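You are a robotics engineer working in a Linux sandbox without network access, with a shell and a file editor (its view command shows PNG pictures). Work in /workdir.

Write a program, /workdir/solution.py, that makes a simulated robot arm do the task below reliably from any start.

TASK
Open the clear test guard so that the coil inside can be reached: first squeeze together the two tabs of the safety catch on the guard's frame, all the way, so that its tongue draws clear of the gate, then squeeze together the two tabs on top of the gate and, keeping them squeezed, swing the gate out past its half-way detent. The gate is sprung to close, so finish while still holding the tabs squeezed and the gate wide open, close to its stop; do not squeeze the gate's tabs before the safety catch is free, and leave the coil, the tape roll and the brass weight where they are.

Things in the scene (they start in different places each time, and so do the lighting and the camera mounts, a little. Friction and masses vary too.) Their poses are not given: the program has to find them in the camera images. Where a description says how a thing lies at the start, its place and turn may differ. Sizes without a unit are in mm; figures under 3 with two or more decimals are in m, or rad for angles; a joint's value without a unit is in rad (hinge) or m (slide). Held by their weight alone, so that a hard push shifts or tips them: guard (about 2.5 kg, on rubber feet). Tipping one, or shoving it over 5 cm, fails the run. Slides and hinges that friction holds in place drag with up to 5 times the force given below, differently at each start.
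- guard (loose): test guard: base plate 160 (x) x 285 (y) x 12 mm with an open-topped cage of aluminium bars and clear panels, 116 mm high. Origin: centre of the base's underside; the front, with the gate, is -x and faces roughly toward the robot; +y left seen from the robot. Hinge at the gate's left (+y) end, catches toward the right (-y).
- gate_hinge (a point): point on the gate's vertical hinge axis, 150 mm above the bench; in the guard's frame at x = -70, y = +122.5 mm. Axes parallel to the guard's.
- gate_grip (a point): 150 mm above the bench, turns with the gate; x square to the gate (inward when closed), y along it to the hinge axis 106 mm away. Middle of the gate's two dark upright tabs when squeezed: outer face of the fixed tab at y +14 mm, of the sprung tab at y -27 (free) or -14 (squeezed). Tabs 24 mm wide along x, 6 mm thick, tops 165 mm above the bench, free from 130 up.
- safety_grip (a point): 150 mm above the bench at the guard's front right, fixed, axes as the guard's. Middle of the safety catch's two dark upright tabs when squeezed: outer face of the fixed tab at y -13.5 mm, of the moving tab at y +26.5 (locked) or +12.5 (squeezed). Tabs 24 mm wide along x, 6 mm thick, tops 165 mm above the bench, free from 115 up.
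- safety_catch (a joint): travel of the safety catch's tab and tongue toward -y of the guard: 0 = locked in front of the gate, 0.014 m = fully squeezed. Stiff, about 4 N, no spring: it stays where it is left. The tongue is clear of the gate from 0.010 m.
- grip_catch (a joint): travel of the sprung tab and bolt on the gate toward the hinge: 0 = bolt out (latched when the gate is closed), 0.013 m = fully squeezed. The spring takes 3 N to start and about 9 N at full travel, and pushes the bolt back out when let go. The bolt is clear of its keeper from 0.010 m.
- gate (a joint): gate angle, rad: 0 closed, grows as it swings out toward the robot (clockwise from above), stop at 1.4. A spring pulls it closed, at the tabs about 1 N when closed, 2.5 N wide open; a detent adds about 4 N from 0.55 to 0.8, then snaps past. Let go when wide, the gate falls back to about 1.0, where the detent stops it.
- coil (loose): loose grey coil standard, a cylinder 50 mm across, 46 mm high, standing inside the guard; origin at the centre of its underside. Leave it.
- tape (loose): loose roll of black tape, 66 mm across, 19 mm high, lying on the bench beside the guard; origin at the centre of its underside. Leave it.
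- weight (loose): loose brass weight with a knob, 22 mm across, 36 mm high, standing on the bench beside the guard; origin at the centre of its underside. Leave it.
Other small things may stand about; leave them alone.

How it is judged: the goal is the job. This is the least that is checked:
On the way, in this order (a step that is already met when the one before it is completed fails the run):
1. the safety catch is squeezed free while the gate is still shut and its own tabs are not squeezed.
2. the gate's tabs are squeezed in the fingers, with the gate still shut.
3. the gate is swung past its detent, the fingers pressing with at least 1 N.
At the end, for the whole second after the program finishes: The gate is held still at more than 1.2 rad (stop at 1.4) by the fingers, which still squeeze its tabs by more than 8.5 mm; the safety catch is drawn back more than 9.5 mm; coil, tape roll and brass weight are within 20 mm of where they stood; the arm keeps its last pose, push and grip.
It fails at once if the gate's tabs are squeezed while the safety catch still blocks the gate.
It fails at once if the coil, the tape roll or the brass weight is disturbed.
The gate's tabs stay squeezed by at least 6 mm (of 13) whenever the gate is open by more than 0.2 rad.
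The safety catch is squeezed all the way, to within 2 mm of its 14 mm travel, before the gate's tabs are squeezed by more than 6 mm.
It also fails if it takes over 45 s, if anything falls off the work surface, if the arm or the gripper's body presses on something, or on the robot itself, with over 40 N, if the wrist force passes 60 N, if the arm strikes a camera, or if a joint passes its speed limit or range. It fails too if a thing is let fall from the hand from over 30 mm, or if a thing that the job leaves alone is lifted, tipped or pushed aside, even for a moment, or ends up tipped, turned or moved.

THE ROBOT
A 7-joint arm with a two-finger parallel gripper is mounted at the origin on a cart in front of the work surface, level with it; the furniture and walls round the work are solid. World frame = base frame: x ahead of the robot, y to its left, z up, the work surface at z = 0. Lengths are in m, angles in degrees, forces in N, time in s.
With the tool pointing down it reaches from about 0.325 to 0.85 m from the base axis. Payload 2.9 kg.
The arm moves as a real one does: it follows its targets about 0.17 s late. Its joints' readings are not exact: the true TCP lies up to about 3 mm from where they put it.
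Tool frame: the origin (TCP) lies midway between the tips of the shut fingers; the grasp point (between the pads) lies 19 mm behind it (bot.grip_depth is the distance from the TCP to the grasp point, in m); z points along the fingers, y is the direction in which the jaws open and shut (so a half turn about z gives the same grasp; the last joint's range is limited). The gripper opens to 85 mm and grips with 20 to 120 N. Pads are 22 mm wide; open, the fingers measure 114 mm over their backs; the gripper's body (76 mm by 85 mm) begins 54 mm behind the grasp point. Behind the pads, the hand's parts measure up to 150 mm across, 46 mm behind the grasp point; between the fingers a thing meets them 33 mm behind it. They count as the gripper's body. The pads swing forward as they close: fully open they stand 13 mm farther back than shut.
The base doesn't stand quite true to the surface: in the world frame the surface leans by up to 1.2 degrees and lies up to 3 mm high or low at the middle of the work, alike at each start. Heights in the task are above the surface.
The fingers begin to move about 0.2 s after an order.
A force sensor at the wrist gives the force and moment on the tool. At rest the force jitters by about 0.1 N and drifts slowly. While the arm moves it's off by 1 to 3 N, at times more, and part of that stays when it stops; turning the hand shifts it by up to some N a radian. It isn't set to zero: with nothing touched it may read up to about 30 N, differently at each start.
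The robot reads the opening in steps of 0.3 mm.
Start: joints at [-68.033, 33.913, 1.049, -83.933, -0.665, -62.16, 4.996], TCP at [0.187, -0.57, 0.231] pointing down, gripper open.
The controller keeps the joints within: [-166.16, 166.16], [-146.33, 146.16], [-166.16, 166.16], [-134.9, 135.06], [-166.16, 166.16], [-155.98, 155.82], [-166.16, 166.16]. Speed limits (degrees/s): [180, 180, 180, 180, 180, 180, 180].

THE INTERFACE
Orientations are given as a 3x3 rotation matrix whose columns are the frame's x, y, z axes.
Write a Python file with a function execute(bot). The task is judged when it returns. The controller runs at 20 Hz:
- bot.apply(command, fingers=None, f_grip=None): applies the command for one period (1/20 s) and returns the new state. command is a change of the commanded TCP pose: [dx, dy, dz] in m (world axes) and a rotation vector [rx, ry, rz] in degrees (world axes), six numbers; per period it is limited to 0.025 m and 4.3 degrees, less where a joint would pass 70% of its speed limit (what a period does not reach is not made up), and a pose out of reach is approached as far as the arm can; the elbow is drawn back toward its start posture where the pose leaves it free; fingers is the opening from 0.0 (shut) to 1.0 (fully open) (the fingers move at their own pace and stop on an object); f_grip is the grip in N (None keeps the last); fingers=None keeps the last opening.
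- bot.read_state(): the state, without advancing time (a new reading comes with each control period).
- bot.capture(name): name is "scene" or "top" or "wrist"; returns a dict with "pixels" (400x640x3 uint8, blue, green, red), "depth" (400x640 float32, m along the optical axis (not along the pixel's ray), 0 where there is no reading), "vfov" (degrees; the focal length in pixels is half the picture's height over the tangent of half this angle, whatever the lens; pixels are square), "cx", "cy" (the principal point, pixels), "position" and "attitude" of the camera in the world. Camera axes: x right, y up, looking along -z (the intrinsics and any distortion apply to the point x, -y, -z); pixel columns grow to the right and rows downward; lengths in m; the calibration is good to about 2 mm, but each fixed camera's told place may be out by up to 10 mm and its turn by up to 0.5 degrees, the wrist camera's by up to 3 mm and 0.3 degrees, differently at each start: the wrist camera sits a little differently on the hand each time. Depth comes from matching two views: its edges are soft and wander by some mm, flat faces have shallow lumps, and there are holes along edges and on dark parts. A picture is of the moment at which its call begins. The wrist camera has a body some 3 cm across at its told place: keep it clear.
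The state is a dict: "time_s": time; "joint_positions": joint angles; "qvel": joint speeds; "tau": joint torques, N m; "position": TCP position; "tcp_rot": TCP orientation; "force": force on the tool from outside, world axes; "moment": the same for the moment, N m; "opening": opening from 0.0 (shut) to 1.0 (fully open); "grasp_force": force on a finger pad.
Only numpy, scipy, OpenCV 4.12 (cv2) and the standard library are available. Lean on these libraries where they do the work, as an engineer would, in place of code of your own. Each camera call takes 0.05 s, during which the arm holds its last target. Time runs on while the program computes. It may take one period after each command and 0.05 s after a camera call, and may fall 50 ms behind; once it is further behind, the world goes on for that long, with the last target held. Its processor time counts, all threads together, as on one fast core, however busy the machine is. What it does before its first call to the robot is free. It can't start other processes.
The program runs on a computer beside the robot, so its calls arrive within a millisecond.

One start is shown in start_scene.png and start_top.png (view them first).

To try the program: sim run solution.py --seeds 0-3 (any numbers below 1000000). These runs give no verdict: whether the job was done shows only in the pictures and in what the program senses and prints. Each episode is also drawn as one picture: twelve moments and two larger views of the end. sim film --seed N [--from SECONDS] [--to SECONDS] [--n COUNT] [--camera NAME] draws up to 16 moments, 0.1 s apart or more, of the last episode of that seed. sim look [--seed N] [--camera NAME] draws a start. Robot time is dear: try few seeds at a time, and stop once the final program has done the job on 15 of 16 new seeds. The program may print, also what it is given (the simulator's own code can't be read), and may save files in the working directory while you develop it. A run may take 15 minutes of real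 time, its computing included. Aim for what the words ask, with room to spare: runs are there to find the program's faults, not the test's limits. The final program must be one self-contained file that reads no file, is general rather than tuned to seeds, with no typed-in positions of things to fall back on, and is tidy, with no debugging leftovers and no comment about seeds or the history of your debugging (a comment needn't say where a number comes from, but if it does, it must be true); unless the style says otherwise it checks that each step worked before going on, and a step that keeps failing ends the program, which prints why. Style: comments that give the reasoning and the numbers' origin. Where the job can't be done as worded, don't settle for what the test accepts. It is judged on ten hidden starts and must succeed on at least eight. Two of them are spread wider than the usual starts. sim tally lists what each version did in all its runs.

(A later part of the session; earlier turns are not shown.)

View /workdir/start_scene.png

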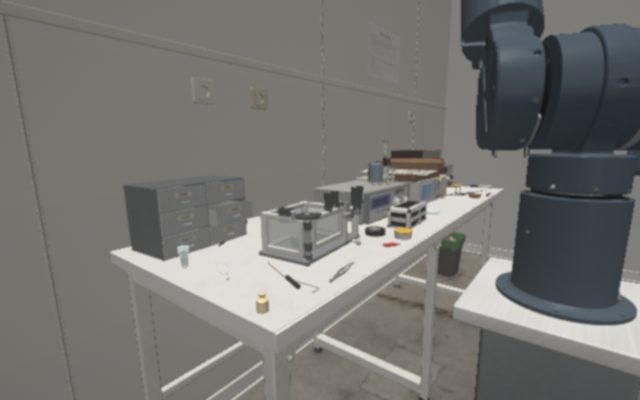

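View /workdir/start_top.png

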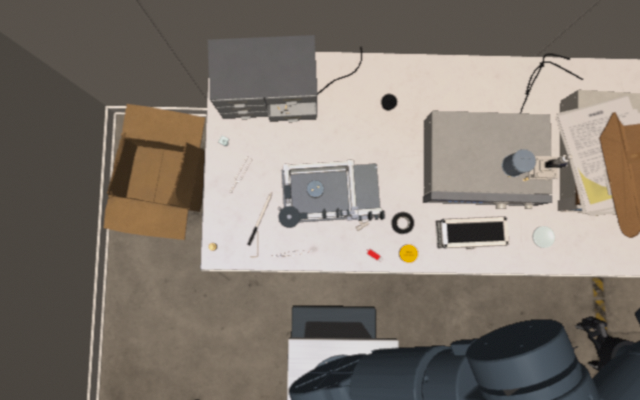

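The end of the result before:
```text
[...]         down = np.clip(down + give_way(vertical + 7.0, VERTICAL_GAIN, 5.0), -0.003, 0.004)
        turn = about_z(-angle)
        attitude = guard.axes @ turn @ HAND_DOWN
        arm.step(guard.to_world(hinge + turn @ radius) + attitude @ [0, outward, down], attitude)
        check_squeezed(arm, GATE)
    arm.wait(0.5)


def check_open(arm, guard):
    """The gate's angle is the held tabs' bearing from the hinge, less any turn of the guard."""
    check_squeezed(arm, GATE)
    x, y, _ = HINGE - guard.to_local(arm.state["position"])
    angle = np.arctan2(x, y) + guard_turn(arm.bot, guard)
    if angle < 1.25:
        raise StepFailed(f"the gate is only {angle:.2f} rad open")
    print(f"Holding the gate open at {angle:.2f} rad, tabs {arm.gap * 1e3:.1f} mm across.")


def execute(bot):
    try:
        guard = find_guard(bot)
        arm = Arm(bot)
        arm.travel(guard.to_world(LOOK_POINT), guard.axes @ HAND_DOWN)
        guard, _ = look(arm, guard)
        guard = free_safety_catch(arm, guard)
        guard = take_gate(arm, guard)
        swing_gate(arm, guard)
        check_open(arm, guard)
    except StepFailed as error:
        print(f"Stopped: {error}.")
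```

```bash
cd /workdir; cat > mont.py <<'E'
import re,sys,cv2,numpy as np
fs=re.findall(r'picture: (\S+)',open(sys.argv[1]).read())
ims=[cv2.resize(cv2.imread(f)[675:],None,fx=.75,fy=.75,interpolation=cv2.INTER_AREA) for f in fs]
if len(ims)%2:ims.append(ims[0]*0)
cv2.imwrite('m.png',np.vstack([np.hstack(ims[i:i+2]) for i in range(0,len(ims),2)]))
E
sim run solution.py --seeds 100-107 | tee o1.txt; python3 mont.py o1.txt
```

View /workdir/m.png

```text
seed 100: ran (32.1 s, 0.1 s of it while the program computed)
  peaks (forces smoothed over 0.04 s; joint_speed as a share of its limit): {'wrist_N': 31.67, 'joint_speed': 0.2}
  printed:
    Safety catch drawn back 14.3 mm.
    Holding the gate open at 1.36 rad, tabs 28.0 mm across.
seed 101: ran (31.75 s, 0.1 s of it while the program computed)
  peaks (forces smoothed over 0.04 s; joint_speed as a share of its limit): {'wrist_N': 24.92, 'joint_speed': 0.18}
  printed:
    Safety catch drawn back 14.3 mm.
    Holding the gate open at 1.35 rad, tabs 27.9 mm across.
seed 102: ran (32.29 s, 0.09 s of it while the program computed)
  peaks (forces smoothed over 0.04 s; joint_speed as a share of its limit): {'wrist_N': 36.98, 'joint_speed': 0.2}
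  printed:
    Safety catch drawn back 14.2 mm.
    Holding the gate open at 1.34 rad, tabs 28.0 mm across.
seed 103: ran (31.85 s, 0.1 s of it while the program computed)
  peaks (forces smoothed over 0.04 s; joint_speed as a share of its limit): {'wrist_N': 26.24, 'joint_speed': 0.19}
  printed:
    Safety catch drawn back 14.4 mm.
    Holding the gate open at 1.34 rad, tabs 27.9 mm across.
seed 104: ran (32.42 s, 0.07 s of it while the program computed)
  peaks (forces smoothed over 0.04 s; joint_speed as a share of its limit): {'wrist_N': 26.41, 'joint_speed': 0.2}
  printed:
    Safety catch drawn back 14.0 mm.
    Holding the gate open at 1.36 rad, tabs 27.9 mm across.
seed 105: ran (32.27 s, 0.07 s of it while the program computed)
  peaks (forces smoothed over 0.04 s; joint_speed as a share of its limit): {'wrist_N': 27.35, 'joint_speed': 0.2}
  printed:
    Safety catch drawn back 14.6 mm.
    Holding the gate open at 1.35 rad, tabs 27.9 mm across.
seed 106: ran (31.99 s, 0.09 s of it while the program computed)
  peaks (forces smoothed over 0.04 s; joint_speed as a share of its limit): {'wrist_N': 35.34, 'joint_speed': 0.2}
  printed:
    Safety catch drawn back 14.2 mm.
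    Holding the gate open at 1.34 rad, tabs 28.0 mm across.
seed 107: ran (31.9 s, 0.1 s of it while the program computed)
  peaks (forces smoothed over 0.04 s; joint_speed as a share of its limit): {'wrist_N': 24.51, 'joint_speed': 0.18}
  printed:
    Safety catch drawn back 14.0 mm.
    Holding the gate open at 1.35 rad, tabs 28.2 mm across.
seed 100 drawn, picture: /workdir/pics/film_27_100.png
seed 101 drawn, picture: /workdir/pics/film_27_101.png
seed 102 drawn, picture: /workdir/pics/film_27_102.png
seed 103 drawn, picture: /workdir/pics/film_27_103.png
seed 104 drawn, picture: /workdir/pics/film_27_104.png
seed 105 drawn, picture: /workdir/pics/film_27_105.png
seed 106 drawn, picture: /workdir/pics/film_27_106.png
seed 107 drawn, picture: /workdir/pics/film_27_107.png
8 run
```

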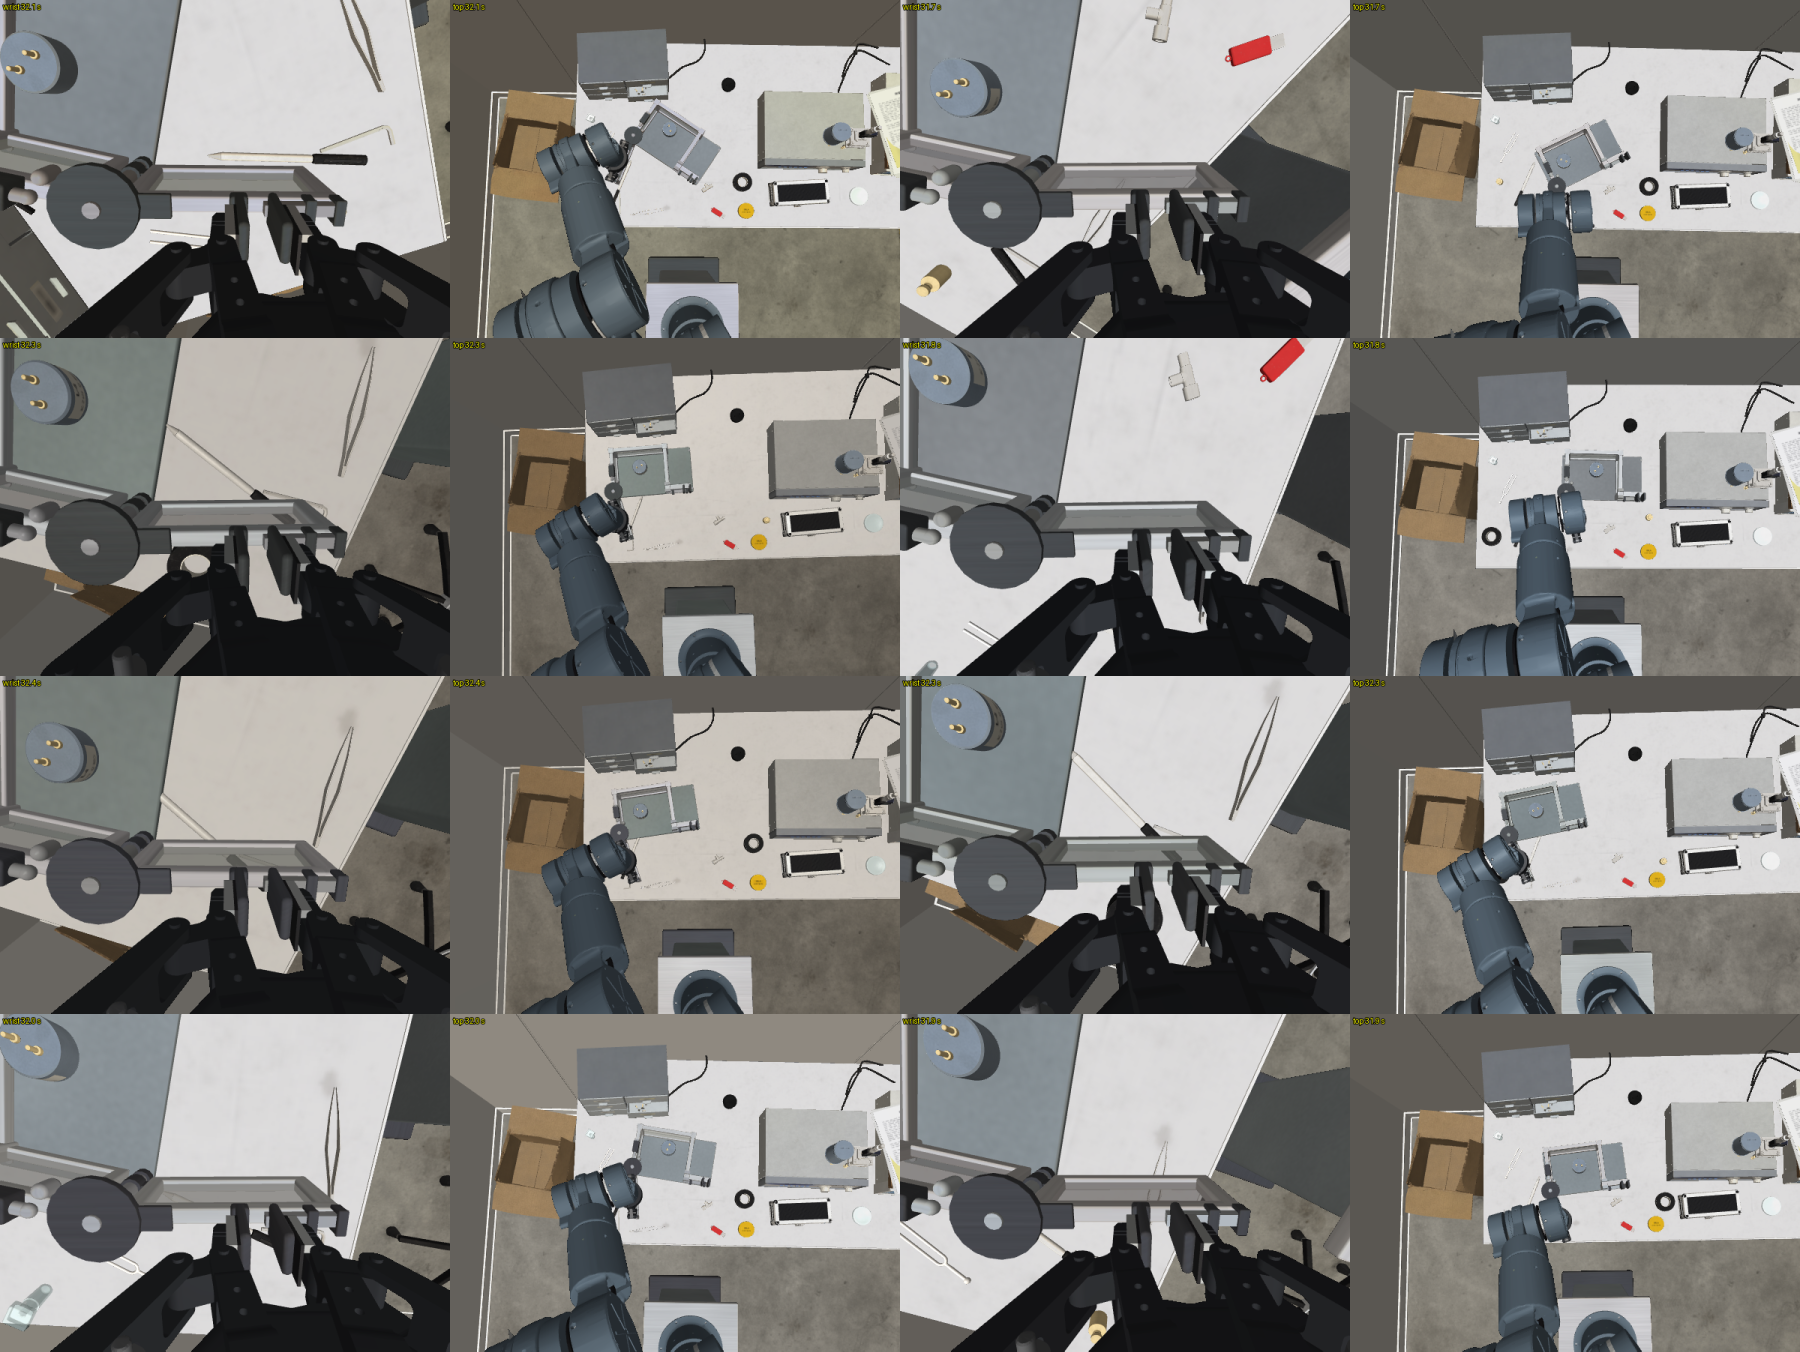

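```bash
cd /workdir; sim run solution.py --seeds 108-115 | tee o2.txt | grep -v drawn; python3 mont.py o2.txt
```

View /workdir/m.png

```text
seed 108: ran (31.43 s, 0.08 s of it while the program computed)
  peaks (forces smoothed over 0.04 s; joint_speed as a share of its limit): {'wrist_N': 26.06, 'joint_speed': 0.2}
  printed:
    Holding the gate open at 1.34 rad, tabs 28.1 mm across.
seed 109: ran (31.98 s, 0.08 s of it while the program computed)
  peaks (forces smoothed over 0.04 s; joint_speed as a share of its limit): {'wrist_N': 45.23, 'joint_speed': 0.19}
  printed:
    Holding the gate open at 1.35 rad, tabs 28.1 mm across.
seed 110: ran (32.15 s, 0.1 s of it while the program computed)
  peaks (forces smoothed over 0.04 s; joint_speed as a share of its limit): {'wrist_N': 37.84, 'joint_speed': 0.19}
  printed:
    Holding the gate open at 1.36 rad, tabs 28.1 mm across.
seed 111: ran (31.79 s, 0.09 s of it while the program computed)
  peaks (forces smoothed over 0.04 s; joint_speed as a share of its limit): {'wrist_N': 24.17, 'joint_speed': 0.19}
  printed:
    Holding the gate open at 1.35 rad, tabs 28.2 mm across.
seed 112: ran (32.56 s, 0.06 s of it while the program computed)
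  peaks (forces smoothed over 0.04 s; joint_speed as a share of its limit): {'wrist_N': 38.94, 'joint_speed': 0.2}
  printed:
    Holding the gate open at 1.36 rad, tabs 28.1 mm across.
seed 113: ran (31.62 s, 0.07 s of it while the program computed)
  peaks (forces smoothed over 0.04 s; joint_speed as a share of its limit): {'wrist_N': 25.54, 'joint_speed': 0.17}
  printed:
    Holding the gate open at 1.35 rad, tabs 27.9 mm across.
seed 114: ran (31.48 s, 0.08 s of it while the program computed)
  peaks (forces smoothed over 0.04 s; joint_speed as a share of its limit): {'wrist_N': 25.78, 'joint_speed': 0.17}
  printed:
    Holding the gate open at 1.33 rad, tabs 28.2 mm across.
seed 115: ran (31.57 s, 0.07 s of it while the program computed)
  peaks (forces smoothed over 0.04 s; joint_speed as a share of its limit): {'wrist_N': 22.3, 'joint_speed': 0.17}
  printed:
    Holding the gate open at 1.34 rad, tabs 28.2 mm across.
8 run
```

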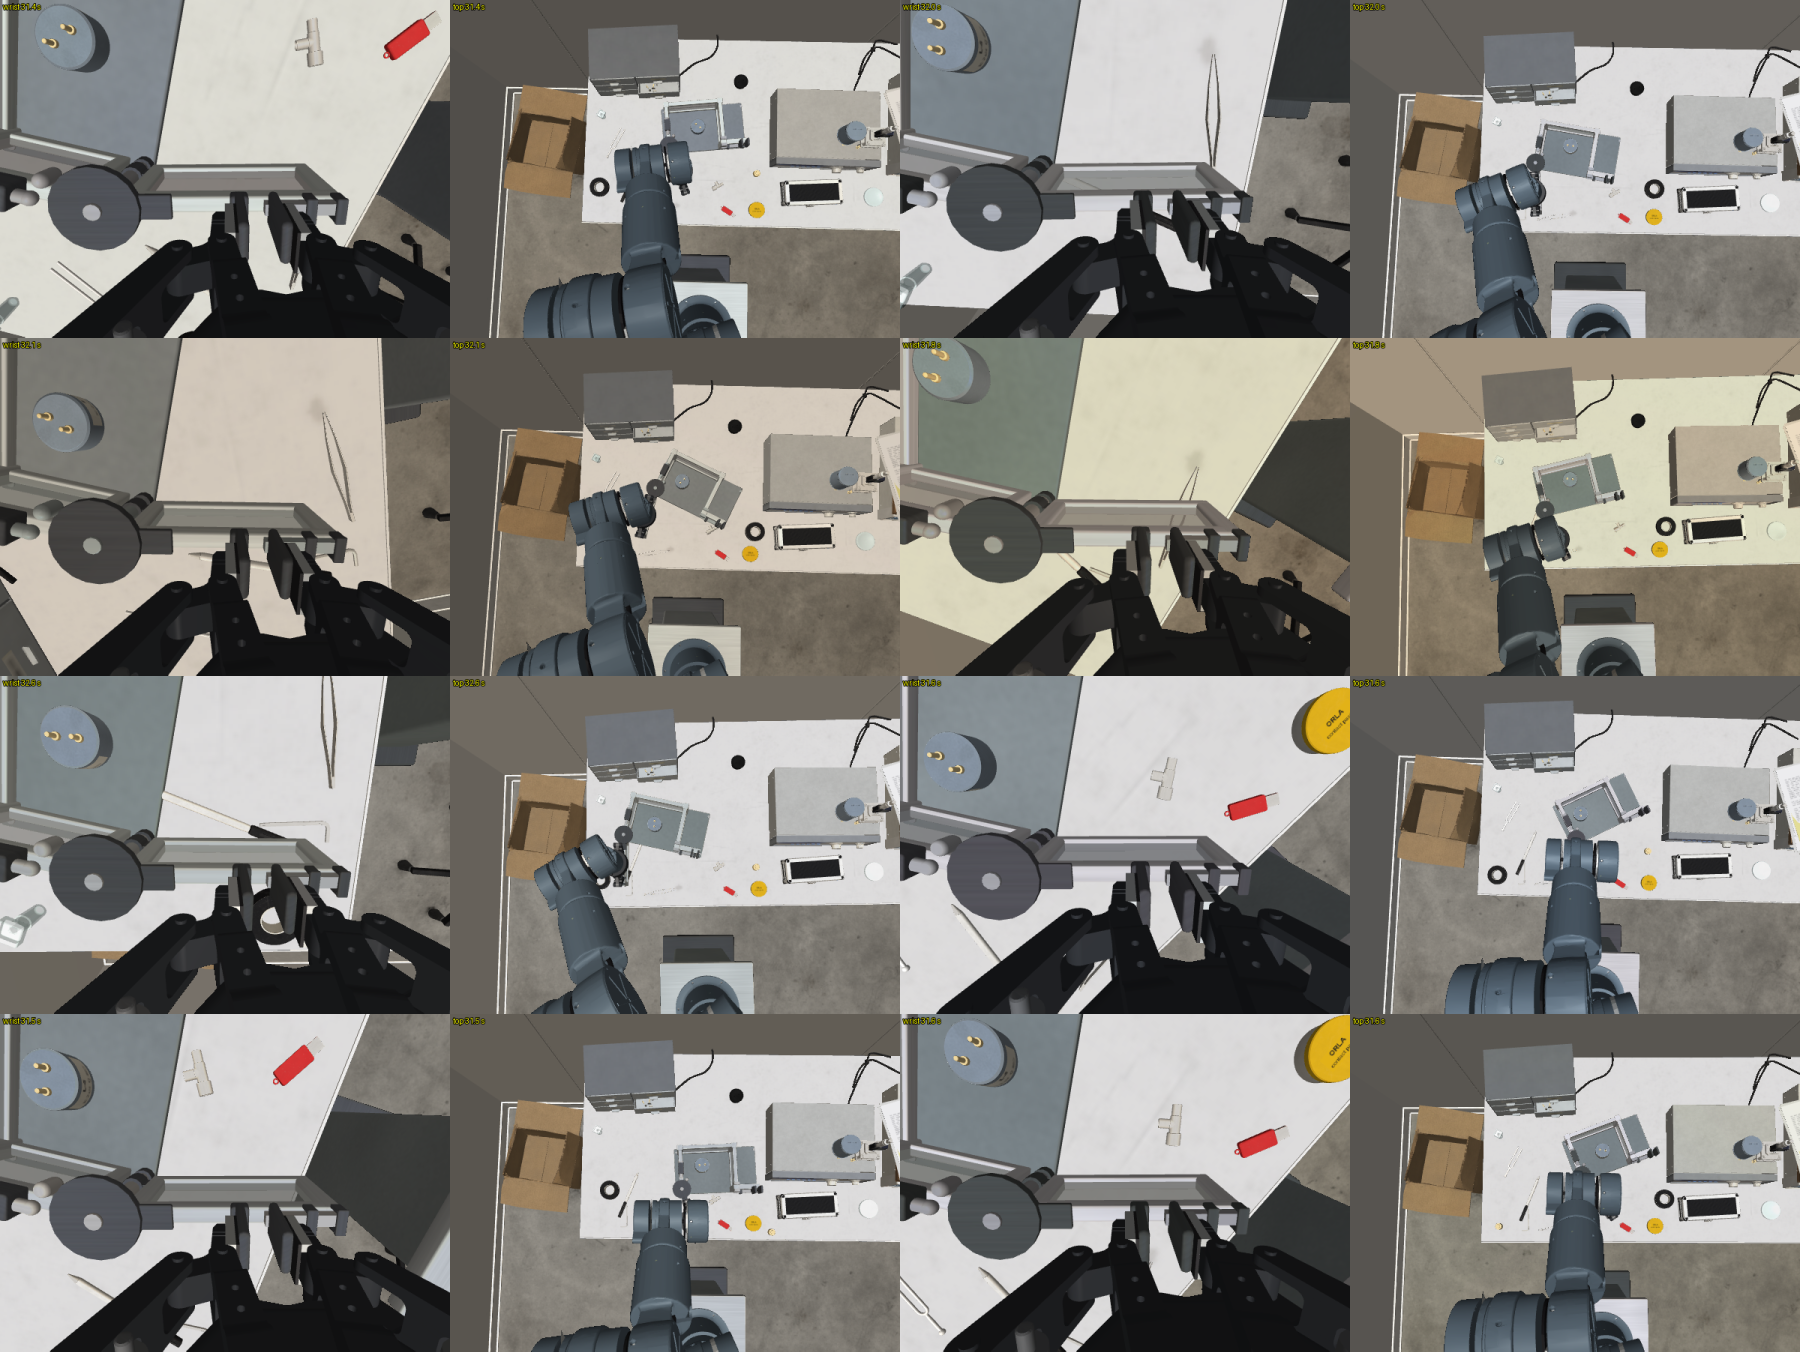

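```bash
cd /workdir; grep -E "Safety|failed|rejected|Stopped" o2.txt; sim film --seed 112 --from 20 --to 32.5 --n 8 --camera scene | tee f1.txt; sim film --seed 109 --from 20 --to 32 --n 8 --camera wrist | tee f2.txt; python3 -c "
import re,cv2,numpy as np
a,b=[cv2.imread(re.findall(r'/workdir\S+png',open(f).read())[0]) for f in ('f1.txt','f2.txt')]
cv2.imwrite('m.png',np.vstack([a,b]))"; sim tally; rm -rf dev.py fault.py __pycache__
```

View /workdir/m.png

```text
    Safety catch drawn back 14.1 mm.
    Safety catch drawn back 14.1 mm.
    Safety catch drawn back 14.5 mm.
    Safety catch drawn back 14.4 mm.
    Safety catch drawn back 14.3 mm.
    Safety catch drawn back 14.3 mm.
    Safety catch drawn back 14.2 mm.
    Safety catch drawn back 14.3 mm.
picture: /workdir/pics/part_0_112.png
picture: /workdir/pics/part_1_109.png
version 1, grab.py: 2 runs, on seeds 0-1; peak wrist force 1 N, highest fall 0 mm, largest shift of a thing to be left alone 0 mm
version 2, c1.py: 2 runs, on seeds 1-2; peak wrist force 2 N, highest fall 0 mm, largest shift of a thing to be left alone 0 mm
version 3, dev.py: 1 runs, on seeds 1; peak wrist force 26 N, highest fall 0 mm, largest shift of a thing to be left alone 0 mm
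version 4, dev.py: 1 runs, on seeds 1; peak wrist force 25 N, highest fall 0 mm, largest shift of a thing to be left alone 0 mm
version 5, dev.py: 1 runs, on seeds 1; peak wrist force 26 N, highest fall 0 mm, largest shift of a thing to be left alone 1 mm
version 6, dev.py: 4 runs, on seeds 2-5; peak wrist force 47 N, highest fall 0 mm, largest shift of a thing to be left alone 1 mm
version 7, dev.py: 3 runs, on seeds 2-3,5; peak wrist force 28 N, highest fall 0 mm, largest shift of a thing to be left alone 4 mm
version 8, dev.py: 4 runs, on seeds 2,5-7; peak wrist force 35 N, highest fall 0 mm, largest shift of a thing to be left alone 2 mm
version 9, dev.py: 1 runs, on seeds 8; peak wrist force 24 N, highest fall 0 mm, largest shift of a thing to be left alone 1 mm
version 10, solution.py as it stands: 16 runs, on seeds 100-115; peak wrist force 45 N, highest fall 0 mm, largest shift of a thing to be left alone 3 mm
```

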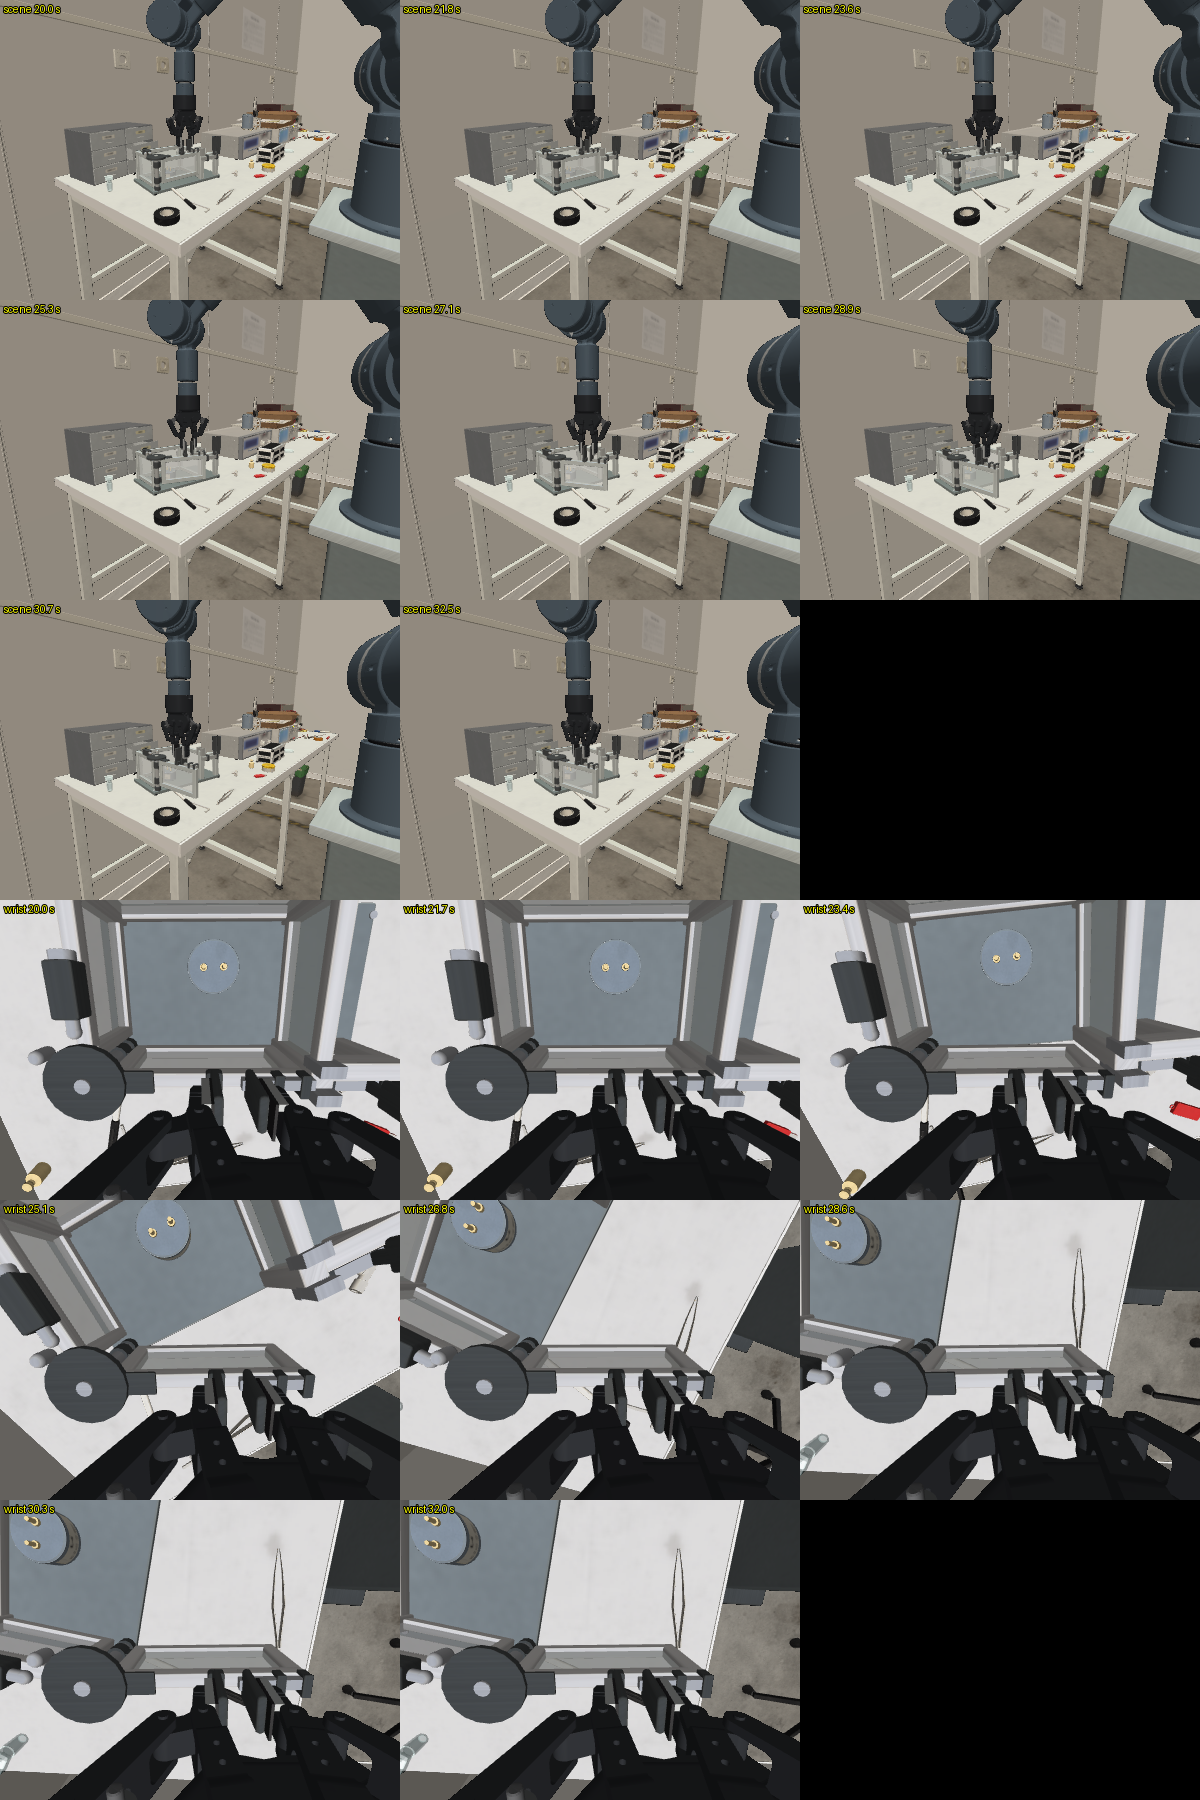

